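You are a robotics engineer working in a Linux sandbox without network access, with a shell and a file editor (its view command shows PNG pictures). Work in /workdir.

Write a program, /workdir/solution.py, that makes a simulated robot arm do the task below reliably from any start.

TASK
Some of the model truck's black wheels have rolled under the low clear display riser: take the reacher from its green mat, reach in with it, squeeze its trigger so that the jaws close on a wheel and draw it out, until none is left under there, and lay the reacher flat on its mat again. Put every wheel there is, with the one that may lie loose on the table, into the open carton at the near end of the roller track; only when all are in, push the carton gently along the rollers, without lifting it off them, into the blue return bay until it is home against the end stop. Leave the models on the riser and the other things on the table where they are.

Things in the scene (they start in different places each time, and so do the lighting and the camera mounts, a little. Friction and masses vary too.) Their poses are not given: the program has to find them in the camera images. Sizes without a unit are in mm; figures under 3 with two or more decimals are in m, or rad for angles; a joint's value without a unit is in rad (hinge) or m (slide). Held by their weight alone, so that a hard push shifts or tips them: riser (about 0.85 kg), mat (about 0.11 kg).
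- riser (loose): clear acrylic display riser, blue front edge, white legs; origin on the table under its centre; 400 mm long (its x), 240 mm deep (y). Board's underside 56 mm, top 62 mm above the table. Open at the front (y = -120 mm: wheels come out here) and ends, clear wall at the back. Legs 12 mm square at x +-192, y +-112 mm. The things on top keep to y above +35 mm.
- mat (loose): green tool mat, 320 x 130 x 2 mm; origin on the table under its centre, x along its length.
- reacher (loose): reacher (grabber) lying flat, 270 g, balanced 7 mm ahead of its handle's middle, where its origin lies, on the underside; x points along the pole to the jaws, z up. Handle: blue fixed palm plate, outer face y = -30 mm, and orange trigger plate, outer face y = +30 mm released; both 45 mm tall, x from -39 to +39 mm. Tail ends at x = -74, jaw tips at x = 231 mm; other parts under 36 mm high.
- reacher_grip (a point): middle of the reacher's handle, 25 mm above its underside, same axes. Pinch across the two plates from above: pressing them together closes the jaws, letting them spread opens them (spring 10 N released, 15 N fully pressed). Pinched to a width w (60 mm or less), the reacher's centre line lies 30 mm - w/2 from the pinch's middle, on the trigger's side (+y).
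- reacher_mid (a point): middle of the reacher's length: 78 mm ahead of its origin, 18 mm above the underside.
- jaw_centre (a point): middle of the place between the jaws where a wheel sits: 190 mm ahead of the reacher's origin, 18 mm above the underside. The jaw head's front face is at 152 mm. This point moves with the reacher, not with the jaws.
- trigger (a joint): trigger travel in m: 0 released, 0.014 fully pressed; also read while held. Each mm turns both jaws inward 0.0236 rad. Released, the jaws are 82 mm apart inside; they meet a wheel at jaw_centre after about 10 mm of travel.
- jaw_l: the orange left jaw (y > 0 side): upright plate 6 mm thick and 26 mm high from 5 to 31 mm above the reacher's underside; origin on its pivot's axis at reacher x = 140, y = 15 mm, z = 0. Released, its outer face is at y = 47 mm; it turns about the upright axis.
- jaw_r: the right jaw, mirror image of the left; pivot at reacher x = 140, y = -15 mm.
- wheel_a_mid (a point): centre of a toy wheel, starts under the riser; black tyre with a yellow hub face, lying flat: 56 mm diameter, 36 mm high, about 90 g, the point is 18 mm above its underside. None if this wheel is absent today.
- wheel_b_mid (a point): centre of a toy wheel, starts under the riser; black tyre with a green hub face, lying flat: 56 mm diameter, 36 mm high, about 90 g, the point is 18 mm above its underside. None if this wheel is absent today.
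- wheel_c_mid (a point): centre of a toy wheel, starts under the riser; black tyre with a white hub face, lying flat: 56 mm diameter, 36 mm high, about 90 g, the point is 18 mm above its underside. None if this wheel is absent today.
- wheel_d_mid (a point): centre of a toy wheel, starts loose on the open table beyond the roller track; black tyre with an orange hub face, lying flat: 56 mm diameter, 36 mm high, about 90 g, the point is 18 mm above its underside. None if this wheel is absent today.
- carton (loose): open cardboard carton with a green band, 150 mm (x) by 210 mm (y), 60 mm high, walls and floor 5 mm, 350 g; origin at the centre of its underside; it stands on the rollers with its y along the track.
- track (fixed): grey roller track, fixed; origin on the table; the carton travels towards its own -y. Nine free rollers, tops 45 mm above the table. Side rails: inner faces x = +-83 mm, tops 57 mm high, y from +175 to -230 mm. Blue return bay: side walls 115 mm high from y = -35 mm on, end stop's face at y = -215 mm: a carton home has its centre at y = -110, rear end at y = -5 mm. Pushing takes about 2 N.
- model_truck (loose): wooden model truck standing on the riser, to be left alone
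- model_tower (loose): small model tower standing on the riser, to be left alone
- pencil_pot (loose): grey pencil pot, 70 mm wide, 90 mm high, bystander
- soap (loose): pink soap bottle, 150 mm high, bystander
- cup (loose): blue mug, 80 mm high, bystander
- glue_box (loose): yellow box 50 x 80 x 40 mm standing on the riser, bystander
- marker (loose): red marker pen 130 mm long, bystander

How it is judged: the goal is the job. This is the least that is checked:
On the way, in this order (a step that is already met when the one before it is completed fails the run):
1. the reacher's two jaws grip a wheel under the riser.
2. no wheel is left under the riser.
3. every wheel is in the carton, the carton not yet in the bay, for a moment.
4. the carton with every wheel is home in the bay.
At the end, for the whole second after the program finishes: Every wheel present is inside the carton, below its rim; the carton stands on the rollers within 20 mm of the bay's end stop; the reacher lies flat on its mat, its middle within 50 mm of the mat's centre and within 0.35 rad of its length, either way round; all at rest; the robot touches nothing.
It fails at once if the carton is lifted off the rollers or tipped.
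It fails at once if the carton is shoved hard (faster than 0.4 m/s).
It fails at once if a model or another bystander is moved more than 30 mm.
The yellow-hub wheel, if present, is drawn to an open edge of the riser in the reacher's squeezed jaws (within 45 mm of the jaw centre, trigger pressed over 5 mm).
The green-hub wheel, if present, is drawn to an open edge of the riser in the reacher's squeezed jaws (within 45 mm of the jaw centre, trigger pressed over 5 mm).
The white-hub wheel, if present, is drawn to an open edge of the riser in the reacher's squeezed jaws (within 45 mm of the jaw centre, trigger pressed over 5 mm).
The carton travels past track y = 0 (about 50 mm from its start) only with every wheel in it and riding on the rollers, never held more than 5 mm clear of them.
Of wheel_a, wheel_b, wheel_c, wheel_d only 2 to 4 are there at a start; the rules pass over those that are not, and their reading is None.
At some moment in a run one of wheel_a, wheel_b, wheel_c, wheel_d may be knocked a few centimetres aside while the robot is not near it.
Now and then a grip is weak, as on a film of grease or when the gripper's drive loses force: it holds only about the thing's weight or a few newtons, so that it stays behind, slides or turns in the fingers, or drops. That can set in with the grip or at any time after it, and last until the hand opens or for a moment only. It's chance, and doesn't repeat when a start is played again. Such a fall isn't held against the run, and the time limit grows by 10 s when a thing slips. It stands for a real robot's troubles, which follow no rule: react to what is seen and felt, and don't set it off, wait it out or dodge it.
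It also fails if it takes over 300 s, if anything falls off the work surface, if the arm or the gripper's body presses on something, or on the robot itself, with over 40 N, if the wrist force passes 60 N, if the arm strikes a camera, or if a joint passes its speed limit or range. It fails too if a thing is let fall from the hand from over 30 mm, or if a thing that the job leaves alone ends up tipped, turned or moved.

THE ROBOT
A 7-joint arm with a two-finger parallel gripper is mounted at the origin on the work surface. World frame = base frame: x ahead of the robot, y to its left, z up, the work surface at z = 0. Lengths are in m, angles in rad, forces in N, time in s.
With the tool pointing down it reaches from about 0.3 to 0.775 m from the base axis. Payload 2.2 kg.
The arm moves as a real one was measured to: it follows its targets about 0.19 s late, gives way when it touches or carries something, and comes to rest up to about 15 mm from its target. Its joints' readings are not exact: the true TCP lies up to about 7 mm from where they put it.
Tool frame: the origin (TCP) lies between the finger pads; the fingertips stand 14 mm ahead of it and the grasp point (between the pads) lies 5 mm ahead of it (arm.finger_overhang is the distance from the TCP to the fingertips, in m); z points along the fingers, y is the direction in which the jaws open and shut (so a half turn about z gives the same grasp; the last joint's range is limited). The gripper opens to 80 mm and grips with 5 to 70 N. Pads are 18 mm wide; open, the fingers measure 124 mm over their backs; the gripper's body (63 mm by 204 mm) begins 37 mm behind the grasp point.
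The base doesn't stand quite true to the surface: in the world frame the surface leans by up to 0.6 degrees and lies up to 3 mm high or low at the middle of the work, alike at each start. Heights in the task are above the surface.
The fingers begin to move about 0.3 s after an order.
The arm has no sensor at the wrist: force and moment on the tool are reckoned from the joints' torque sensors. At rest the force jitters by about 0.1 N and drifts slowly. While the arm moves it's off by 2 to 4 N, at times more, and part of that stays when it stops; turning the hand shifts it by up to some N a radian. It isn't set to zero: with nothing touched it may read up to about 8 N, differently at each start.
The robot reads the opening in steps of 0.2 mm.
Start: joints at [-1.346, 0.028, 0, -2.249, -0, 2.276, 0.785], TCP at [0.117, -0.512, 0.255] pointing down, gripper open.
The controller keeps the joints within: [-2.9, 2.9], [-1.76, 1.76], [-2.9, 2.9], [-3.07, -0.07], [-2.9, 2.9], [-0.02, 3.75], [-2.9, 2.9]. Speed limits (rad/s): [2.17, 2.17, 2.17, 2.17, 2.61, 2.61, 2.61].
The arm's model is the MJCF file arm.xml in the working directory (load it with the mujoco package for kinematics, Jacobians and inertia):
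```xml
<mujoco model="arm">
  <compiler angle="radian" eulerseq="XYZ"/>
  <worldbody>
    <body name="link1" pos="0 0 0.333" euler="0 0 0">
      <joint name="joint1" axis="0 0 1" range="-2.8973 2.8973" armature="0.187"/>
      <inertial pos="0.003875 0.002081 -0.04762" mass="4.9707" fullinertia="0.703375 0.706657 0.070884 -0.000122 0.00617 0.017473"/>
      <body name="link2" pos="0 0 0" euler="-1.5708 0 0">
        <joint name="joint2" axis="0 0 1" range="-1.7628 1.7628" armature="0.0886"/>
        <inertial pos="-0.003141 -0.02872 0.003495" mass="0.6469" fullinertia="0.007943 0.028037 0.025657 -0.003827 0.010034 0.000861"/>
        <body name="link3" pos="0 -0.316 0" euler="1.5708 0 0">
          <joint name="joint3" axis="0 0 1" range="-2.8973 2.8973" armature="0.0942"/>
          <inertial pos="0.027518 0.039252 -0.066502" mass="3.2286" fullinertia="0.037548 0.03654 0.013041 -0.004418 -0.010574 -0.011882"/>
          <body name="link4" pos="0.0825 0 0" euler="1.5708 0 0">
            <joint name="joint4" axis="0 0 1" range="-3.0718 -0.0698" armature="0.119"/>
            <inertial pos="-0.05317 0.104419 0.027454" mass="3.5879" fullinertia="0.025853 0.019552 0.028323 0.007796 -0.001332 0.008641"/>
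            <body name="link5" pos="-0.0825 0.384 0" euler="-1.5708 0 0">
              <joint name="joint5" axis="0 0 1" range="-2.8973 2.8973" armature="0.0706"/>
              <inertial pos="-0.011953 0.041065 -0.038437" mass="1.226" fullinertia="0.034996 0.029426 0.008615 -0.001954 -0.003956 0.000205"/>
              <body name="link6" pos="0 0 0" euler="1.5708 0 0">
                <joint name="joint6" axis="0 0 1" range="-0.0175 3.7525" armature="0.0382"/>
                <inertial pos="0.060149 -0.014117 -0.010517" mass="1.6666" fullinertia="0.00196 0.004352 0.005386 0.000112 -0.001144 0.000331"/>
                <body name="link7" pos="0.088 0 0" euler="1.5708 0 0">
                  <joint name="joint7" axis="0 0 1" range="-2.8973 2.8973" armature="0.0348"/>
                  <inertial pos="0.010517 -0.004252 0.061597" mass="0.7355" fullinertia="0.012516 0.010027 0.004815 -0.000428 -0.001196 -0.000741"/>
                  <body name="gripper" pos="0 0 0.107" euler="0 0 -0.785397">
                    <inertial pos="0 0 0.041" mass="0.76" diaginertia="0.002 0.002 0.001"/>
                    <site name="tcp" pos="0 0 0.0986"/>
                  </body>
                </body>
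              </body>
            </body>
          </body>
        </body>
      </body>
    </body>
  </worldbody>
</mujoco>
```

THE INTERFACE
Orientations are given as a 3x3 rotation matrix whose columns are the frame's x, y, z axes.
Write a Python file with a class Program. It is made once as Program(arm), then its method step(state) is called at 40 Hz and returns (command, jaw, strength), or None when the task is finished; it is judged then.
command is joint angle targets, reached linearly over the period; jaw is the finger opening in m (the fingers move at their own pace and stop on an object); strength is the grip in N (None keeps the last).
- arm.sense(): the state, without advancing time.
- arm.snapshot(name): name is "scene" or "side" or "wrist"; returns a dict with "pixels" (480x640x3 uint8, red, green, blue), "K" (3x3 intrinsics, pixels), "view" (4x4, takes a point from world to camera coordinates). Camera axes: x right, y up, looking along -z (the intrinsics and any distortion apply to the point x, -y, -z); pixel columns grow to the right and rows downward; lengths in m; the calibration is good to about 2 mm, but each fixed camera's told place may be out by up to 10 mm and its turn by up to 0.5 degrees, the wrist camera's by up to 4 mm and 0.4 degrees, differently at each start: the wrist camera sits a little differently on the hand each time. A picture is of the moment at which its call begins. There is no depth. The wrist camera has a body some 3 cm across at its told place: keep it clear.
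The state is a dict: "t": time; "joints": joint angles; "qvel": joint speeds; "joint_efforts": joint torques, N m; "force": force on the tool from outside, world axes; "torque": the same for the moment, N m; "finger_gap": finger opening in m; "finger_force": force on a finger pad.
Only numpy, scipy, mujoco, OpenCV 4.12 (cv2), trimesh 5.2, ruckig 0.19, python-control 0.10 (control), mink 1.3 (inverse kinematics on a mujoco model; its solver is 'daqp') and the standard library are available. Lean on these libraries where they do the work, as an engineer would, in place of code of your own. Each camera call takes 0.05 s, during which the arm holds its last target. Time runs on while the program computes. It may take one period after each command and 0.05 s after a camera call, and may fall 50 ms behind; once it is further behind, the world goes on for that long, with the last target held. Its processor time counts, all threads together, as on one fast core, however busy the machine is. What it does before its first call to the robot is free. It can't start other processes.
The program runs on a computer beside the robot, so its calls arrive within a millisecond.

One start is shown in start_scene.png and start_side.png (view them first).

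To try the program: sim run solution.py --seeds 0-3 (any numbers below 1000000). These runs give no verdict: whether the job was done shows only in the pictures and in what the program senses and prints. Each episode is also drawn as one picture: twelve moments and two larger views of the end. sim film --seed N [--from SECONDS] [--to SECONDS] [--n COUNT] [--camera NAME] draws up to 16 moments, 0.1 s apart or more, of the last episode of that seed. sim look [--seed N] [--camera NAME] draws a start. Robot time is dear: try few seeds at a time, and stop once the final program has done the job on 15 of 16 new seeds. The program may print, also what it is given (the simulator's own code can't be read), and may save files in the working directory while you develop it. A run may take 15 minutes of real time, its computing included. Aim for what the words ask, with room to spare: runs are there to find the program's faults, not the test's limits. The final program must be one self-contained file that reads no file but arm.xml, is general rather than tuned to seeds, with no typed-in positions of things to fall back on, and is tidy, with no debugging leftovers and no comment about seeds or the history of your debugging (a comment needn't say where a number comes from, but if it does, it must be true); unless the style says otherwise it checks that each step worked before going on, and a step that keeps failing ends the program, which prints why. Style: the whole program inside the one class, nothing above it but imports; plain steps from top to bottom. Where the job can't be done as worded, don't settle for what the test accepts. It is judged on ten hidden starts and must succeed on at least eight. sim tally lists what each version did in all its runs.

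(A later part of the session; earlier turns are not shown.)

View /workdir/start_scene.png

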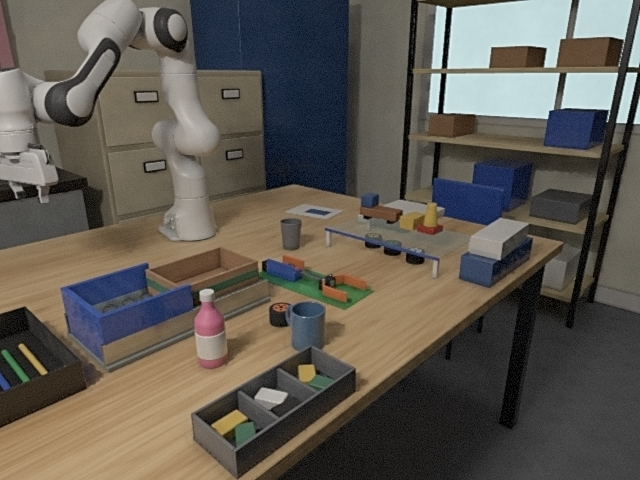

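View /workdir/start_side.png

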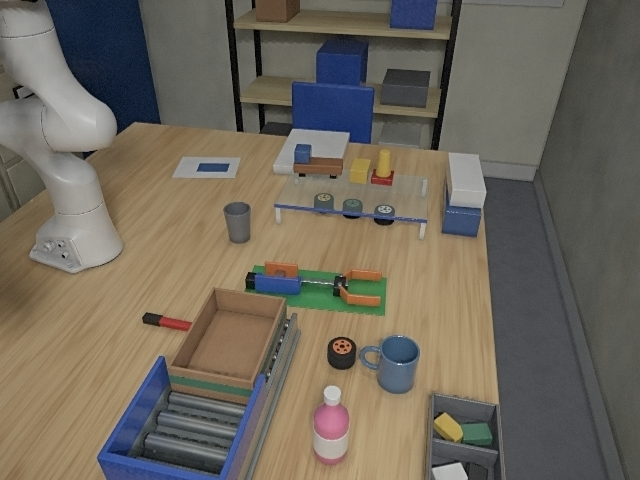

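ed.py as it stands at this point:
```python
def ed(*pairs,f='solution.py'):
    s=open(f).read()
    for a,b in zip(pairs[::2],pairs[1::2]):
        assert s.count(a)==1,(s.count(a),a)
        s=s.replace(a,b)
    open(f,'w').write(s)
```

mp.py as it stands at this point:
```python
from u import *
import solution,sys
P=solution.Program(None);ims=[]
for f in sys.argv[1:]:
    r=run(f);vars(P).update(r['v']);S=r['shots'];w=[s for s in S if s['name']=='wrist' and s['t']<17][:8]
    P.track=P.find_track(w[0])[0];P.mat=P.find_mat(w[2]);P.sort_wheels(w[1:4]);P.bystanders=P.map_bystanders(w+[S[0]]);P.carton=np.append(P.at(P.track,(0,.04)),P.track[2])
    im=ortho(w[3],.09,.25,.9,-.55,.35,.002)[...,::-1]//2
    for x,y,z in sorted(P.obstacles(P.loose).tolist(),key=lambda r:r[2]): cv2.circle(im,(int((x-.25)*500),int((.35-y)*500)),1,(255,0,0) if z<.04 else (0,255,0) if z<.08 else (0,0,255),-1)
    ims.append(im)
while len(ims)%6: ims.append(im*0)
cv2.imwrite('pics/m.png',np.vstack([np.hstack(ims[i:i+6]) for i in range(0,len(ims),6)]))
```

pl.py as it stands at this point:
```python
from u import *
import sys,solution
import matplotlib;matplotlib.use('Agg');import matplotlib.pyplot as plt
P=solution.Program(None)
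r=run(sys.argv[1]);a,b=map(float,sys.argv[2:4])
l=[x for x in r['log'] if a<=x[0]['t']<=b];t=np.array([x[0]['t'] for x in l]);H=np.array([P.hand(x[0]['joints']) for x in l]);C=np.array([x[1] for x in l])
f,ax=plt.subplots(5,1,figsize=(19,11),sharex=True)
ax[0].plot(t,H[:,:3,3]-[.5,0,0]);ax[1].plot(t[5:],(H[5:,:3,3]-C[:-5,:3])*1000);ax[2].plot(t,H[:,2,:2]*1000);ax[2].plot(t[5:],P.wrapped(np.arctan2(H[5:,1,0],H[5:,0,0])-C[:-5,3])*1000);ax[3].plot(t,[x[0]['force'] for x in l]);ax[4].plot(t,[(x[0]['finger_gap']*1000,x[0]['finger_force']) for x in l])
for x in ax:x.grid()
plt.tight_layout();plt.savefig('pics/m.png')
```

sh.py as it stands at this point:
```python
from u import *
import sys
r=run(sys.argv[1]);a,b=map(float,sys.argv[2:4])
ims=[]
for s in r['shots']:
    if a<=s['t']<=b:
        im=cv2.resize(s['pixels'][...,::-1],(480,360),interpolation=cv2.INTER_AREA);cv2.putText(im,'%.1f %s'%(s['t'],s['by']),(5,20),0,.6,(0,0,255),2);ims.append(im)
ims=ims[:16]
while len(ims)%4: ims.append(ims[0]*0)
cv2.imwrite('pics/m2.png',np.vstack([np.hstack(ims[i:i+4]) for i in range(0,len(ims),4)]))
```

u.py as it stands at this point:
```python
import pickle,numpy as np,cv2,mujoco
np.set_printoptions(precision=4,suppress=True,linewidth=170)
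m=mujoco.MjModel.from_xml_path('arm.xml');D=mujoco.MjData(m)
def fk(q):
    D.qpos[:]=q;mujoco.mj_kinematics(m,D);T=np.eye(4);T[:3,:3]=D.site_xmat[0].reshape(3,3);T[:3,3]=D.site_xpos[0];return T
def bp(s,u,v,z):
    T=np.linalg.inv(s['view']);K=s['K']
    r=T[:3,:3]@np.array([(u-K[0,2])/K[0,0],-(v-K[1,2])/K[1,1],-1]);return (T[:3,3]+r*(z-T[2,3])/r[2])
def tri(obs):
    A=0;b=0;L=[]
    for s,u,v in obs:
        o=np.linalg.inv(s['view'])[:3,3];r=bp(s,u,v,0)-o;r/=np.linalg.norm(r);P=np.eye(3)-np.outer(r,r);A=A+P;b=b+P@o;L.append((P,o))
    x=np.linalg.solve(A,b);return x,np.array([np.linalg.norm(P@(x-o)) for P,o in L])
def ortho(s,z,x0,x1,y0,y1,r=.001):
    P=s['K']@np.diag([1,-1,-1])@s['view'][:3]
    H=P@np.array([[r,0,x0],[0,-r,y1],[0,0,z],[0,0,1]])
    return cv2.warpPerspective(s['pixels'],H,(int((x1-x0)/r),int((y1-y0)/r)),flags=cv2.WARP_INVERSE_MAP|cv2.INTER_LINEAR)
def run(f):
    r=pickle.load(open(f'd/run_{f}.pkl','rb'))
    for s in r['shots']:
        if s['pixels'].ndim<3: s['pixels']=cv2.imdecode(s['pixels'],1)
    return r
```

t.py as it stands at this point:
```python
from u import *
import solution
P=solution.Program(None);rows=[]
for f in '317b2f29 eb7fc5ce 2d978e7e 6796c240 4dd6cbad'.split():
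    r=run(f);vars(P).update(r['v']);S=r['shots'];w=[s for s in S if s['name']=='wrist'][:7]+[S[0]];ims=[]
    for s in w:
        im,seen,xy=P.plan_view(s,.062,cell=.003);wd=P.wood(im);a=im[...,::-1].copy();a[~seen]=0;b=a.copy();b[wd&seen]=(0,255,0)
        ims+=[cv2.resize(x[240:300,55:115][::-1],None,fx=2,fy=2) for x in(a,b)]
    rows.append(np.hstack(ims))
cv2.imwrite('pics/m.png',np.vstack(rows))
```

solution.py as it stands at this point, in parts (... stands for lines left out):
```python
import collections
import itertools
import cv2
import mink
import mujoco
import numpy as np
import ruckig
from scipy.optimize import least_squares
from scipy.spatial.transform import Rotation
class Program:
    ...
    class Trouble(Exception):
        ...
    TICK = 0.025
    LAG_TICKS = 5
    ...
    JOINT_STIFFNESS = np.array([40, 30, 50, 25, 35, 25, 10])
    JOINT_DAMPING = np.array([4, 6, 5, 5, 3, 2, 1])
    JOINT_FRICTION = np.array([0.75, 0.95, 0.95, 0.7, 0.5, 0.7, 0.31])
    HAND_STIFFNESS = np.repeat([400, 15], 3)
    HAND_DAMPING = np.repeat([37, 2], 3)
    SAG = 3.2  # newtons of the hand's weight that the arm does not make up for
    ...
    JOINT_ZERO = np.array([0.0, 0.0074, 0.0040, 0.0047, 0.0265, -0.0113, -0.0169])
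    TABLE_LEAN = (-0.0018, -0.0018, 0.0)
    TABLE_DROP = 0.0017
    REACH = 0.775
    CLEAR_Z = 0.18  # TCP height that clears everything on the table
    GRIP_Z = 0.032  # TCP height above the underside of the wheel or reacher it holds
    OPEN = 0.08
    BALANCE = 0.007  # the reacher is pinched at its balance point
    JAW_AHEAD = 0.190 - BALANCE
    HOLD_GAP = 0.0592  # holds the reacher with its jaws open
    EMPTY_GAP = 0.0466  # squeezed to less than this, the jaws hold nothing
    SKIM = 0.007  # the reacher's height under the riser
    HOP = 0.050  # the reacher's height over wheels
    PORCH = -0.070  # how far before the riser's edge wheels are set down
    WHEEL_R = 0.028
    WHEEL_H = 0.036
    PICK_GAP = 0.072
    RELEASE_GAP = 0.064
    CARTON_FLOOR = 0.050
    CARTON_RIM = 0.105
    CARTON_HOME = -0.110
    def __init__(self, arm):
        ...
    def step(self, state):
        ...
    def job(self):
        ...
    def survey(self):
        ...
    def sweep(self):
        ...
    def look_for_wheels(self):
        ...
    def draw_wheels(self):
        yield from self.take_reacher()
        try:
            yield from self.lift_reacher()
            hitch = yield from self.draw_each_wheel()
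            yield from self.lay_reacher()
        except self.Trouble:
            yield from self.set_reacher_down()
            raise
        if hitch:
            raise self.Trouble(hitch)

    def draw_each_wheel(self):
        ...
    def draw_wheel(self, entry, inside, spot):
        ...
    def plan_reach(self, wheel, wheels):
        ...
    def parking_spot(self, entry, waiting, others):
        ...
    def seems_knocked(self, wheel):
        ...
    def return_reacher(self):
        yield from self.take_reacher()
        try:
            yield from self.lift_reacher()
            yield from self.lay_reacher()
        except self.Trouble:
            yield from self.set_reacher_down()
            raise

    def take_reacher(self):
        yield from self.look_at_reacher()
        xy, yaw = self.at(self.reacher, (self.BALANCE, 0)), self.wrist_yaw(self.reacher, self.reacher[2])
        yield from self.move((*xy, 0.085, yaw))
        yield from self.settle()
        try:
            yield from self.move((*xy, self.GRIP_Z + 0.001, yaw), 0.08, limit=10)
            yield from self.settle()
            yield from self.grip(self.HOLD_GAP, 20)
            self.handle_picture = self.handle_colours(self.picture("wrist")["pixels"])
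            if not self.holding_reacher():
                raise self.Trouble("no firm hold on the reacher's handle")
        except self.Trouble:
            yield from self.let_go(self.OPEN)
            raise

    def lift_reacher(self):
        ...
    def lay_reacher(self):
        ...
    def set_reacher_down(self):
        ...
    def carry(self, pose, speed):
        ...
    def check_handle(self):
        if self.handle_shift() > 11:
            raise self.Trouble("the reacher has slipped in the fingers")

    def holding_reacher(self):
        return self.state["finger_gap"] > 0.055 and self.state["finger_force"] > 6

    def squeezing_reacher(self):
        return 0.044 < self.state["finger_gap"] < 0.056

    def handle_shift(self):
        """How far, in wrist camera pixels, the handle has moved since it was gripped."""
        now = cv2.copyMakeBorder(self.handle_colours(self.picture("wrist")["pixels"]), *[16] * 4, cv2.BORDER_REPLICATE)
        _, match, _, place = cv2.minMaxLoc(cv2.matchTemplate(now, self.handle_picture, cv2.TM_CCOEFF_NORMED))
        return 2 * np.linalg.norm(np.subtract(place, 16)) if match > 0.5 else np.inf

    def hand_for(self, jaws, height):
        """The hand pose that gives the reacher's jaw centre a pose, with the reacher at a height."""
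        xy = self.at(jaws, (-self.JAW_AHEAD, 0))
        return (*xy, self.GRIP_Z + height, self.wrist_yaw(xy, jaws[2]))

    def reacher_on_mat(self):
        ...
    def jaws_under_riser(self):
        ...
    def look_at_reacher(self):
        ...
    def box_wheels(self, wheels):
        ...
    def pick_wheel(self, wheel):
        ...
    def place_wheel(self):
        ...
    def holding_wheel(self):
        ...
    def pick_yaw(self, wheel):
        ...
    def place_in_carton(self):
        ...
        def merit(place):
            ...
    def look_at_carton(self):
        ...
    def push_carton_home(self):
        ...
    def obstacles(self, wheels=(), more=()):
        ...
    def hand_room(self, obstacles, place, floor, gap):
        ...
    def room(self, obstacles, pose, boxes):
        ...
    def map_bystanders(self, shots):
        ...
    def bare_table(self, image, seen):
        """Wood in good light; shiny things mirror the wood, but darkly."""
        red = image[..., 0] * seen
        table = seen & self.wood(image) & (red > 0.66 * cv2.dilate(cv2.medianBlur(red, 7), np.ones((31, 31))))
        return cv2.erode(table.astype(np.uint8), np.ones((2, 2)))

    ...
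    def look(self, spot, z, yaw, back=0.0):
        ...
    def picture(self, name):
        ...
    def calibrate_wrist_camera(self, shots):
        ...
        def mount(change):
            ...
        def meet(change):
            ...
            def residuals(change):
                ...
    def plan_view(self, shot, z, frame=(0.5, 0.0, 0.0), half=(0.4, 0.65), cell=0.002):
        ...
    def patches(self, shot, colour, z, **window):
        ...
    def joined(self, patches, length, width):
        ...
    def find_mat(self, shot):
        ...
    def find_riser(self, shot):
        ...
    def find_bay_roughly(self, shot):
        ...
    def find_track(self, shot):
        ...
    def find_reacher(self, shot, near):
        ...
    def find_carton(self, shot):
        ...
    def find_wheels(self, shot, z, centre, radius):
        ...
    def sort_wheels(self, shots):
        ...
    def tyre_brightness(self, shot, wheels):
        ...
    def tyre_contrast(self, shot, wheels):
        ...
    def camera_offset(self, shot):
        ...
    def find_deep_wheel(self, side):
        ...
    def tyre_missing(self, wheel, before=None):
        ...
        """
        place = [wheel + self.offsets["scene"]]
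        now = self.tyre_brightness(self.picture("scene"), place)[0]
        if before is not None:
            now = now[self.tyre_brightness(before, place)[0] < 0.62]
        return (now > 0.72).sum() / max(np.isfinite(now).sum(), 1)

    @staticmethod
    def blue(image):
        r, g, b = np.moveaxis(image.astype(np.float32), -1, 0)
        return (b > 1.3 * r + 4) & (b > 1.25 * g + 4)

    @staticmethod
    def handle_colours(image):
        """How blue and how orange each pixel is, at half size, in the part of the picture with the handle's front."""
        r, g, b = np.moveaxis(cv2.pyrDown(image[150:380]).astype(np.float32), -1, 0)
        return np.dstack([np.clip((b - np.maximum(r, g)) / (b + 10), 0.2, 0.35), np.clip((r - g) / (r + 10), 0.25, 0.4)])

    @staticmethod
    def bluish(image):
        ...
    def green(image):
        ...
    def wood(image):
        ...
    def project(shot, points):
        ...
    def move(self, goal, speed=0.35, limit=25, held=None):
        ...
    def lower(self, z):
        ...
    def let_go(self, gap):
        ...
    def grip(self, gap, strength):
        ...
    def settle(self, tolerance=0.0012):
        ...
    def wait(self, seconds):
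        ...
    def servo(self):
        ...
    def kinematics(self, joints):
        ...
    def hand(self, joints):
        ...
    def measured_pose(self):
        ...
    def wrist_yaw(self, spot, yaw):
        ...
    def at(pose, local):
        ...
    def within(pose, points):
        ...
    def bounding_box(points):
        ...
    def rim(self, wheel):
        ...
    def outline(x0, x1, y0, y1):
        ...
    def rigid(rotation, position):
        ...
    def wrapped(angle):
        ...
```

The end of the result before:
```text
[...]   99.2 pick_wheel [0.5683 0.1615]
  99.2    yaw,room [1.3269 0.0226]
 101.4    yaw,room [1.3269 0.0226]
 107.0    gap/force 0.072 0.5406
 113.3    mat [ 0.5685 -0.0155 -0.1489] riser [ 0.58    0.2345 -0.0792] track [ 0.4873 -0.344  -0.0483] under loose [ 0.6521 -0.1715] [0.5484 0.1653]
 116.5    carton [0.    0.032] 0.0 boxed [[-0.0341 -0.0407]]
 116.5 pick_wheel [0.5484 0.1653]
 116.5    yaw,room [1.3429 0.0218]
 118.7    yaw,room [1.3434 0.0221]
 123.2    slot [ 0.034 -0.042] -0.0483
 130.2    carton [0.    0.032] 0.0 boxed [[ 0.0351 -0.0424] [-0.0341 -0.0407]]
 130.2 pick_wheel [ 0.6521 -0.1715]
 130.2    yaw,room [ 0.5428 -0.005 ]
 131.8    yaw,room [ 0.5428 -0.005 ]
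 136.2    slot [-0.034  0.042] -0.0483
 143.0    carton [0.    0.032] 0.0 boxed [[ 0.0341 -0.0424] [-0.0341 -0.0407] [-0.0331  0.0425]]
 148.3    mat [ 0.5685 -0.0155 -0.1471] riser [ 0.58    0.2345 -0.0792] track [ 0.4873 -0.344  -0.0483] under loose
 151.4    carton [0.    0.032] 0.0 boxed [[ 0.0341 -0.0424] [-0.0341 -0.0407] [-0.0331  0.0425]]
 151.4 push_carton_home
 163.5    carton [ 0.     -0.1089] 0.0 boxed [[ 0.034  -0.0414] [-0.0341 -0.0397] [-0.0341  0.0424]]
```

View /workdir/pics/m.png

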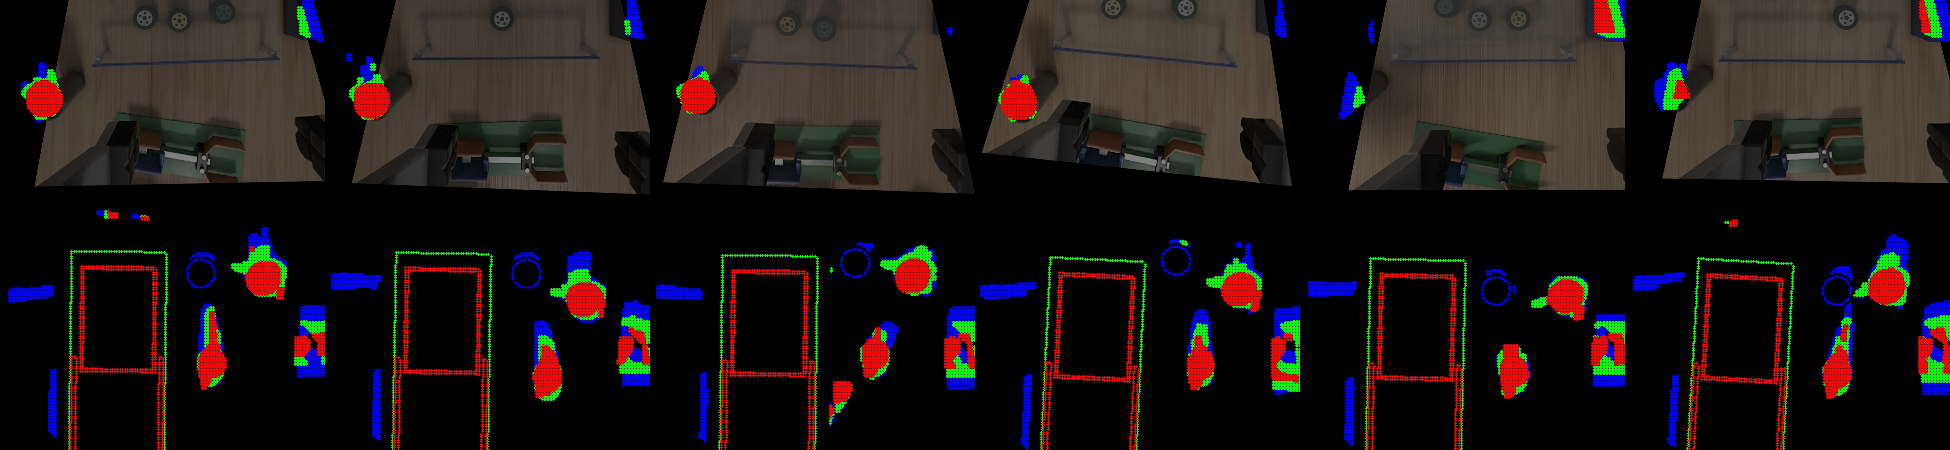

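```bash
cd /workdir; python - <<'E'
from ed import ed
ed('''        """Wood in good light; shiny things mirror the wood, but darkly."""
        red = image[..., 0] * seen
        table = seen & self.wood(image) & (red > 0.66 * cv2.dilate(cv2.medianBlur(red, 7), np.ones((31, 31))))
        return cv2.erode(table.astype(np.uint8), np.ones((2, 2)))
''','''        """Wood, lit or in shadow. Shiny things mirror the wood too, but both darker and greyer than it."""
        wood, red = seen & self.wood(image), image[..., 0] * seen
        lit = red > 0.66 * cv2.dilate(cv2.medianBlur(red, 7), np.ones((31, 31)))
        warmth = red / (image[..., 2] + 1.0)
        table = wood & (lit | (warmth > 0.96 * np.median(warmth[wood])))
        return cv2.erode(table.astype(np.uint8), np.ones((2, 2)))
''')
E
python mp.py $(grep -o 'run_[0-9a-f]*' out | cut -c5-) 4dd6cbad eb7fc5ce; cp pics/m.png pics/m0.png; python pl.py 384192dd 101 109; python sh.py ba7e4c07 20 27; sim film --seed 10 --from 104.2 --to 107.2 --n 12 --camera wrist
```

View /workdir/pics/m0.png

View /workdir/pics/m.png

View /workdir/pics/m2.png

```text
picture: /workdir/pics/part_1_10.png
```

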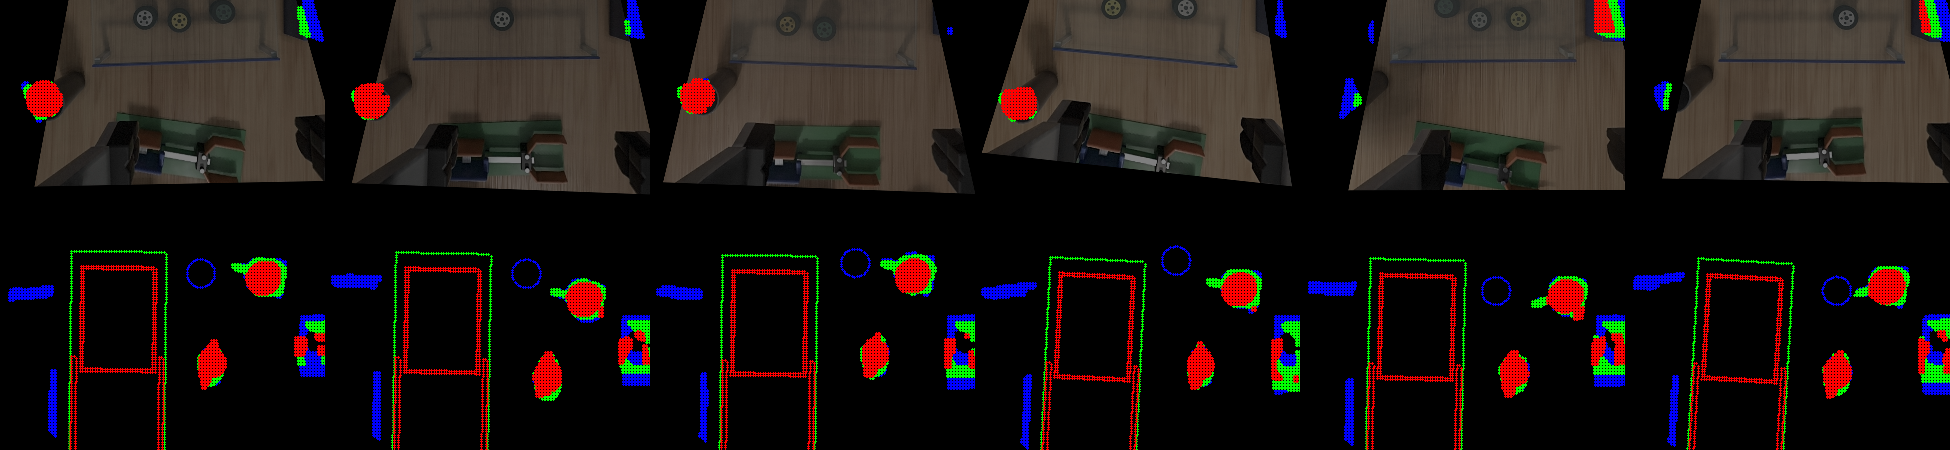

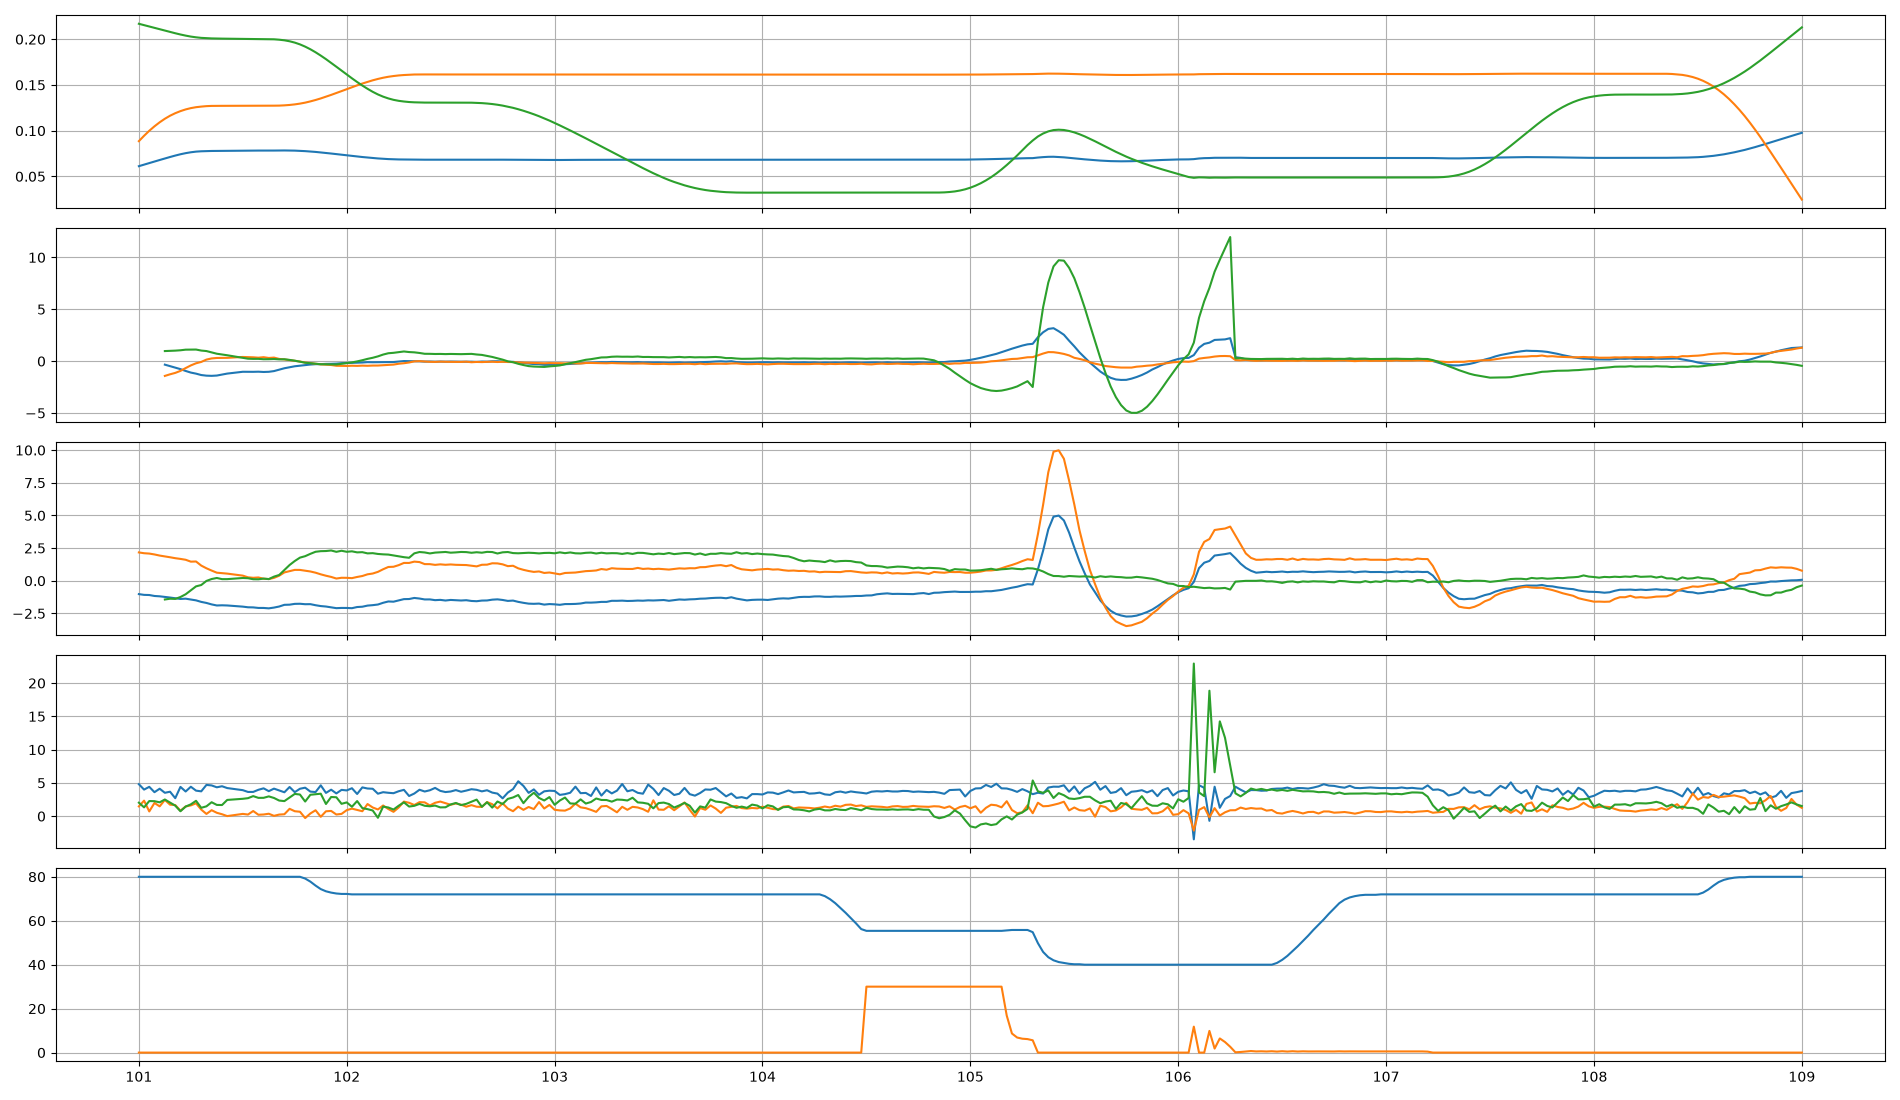

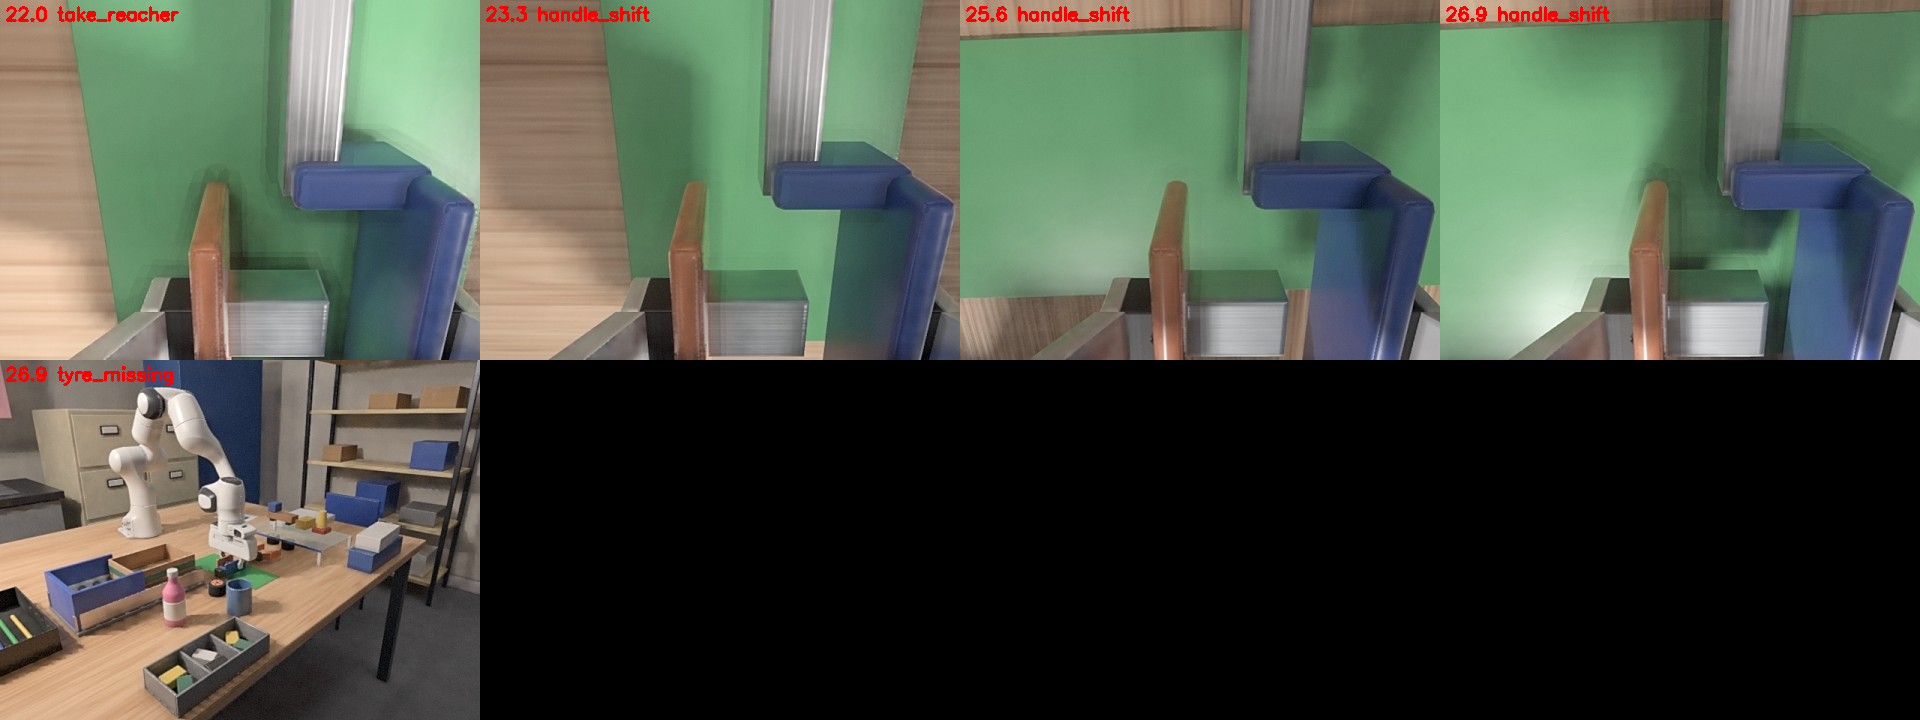

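```bash
cd /workdir; python - <<'E'
from ed import ed
s=open('solution.py').read()
def seg(a,b): i=s.index(a);return s[i:s.index(b,i)]
ed('''        except self.Trouble:
            if self.state["finger_gap"] > 0.045:''','''        except self.Trouble:
            yield from self.wait(0.4)
            if self.state["finger_gap"] > 0.045:''',
'''            self.handle_picture = self.handle_colours(self.picture("wrist")["pixels"])
''','''            self.handle_when_gripped = self.handle_edges()
''',
'''cv2.copyMakeBorder(self.handle_colours(self.picture("wrist")["pixels"]), *[16] * 4, cv2.BORDER_REPLICATE)''','''cv2.copyMakeBorder(self.handle_edges(), *[16] * 4, cv2.BORDER_CONSTANT)''',
"now, self.handle_picture,","now, self.handle_when_gripped,",
seg('''    @staticmethod
    def handle_colours''','''    @staticmethod
    def bluish'''),'',
'''    def hand_for(self''','''    def handle_edges(self):
        """The edges on and around the handle's blue and orange plates in the wrist picture, at half size."""
        image = cv2.pyrDown(self.picture("wrist")["pixels"])
        plates = self.blue(image) | (image[..., 0] > 1.55 * image[..., 1] + 4)
        shade = np.log(image.astype(np.float32) + 10)
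        edges = np.linalg.norm(np.dstack([cv2.Sobel(shade, -1, 1, 0), cv2.Sobel(shade, -1, 0, 1)]), axis=2)
        return cv2.GaussianBlur(np.clip(edges, 0.3, 1.5) - 0.3, (0, 0), 1) * cv2.dilate(plates.astype(np.uint8), np.ones((7, 7)))

    def hand_for(self''')
E
cat > t.py <<'E'
from u import *
import solution,glob
P=solution.Program(None)
for f in sorted(glob.glob('d/run_*')):
    r=run(f[6:14]);o=[];sy=[]
    for s in r['shots']:
        P.picture=lambda n:s
        if s['by']=='take_reacher': ref=P.handle_edges();R=s
        if s['by']=='handle_shift':
            def mt():
                _,m_,_,pl=cv2.minMaxLoc(cv2.matchTemplate(cv2.copyMakeBorder(P.handle_edges(),*[16]*4,cv2.BORDER_CONSTANT),ref,cv2.TM_CCOEFF_NORMED));return 2*np.linalg.norm(np.subtract(pl,16)),m_
            o.append(mt());s0=s
    for sc in (.98,.95,.9,.8):
        s=dict(pixels=cv2.warpAffine(s0['pixels'],cv2.getRotationMatrix2D((318,75),0,sc),(640,480),borderMode=1));sy.append('%.0f/%.2f'%mt())
    o=np.array(o);print(f,o[:,0].max(),o[:,1].min(),sy)
E
python t.py
```

```text
d/run_2d96bbcd.pkl 2.0 0.7850215435028076 ['7/0.93', '17/0.87', '34/0.76', '43/0.43']
d/run_2d978e7e.pkl 2.8284271247461903 0.7540229558944702 ['7/0.87', '17/0.81', '33/0.70', '36/0.36']
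d/run_317b2f29.pkl 2.8284271247461903 0.7120221257209778 ['7/0.90', '17/0.84', '36/0.74', '43/0.39']
d/run_384192dd.pkl 2.0 0.73370760679245 ['6/0.89', '17/0.82', '33/0.72', '41/0.39']
d/run_4dd6cbad.pkl 2.8284271247461903 0.6107015013694763 ['7/0.92', '17/0.86', '34/0.79', '45/0.33']
d/run_5fd8b9fc.pkl 0.0 0.6264826059341431 ['6/0.84', '17/0.77', '33/0.69', '44/0.33']
d/run_6796c240.pkl 2.0 0.6727272868156433 ['7/0.95', '19/0.88', '36/0.78', '45/0.36']
d/run_a643a7e7.pkl 2.0 0.7892602682113647 ['7/0.93', '17/0.87', '34/0.76', '44/0.39']
d/run_ba7e4c07.pkl 2.0 0.6901523470878601 ['8/0.88', '19/0.82', '37/0.74', '45/0.25']
d/run_eb7fc5ce.pkl 2.0 0.8110682368278503 ['7/0.90', '17/0.83', '37/0.73', '43/0.37']
d/run_f1fec16d.pkl 2.0 0.808965802192688 ['7/0.92', '19/0.85', '37/0.75', '40/0.38']
```

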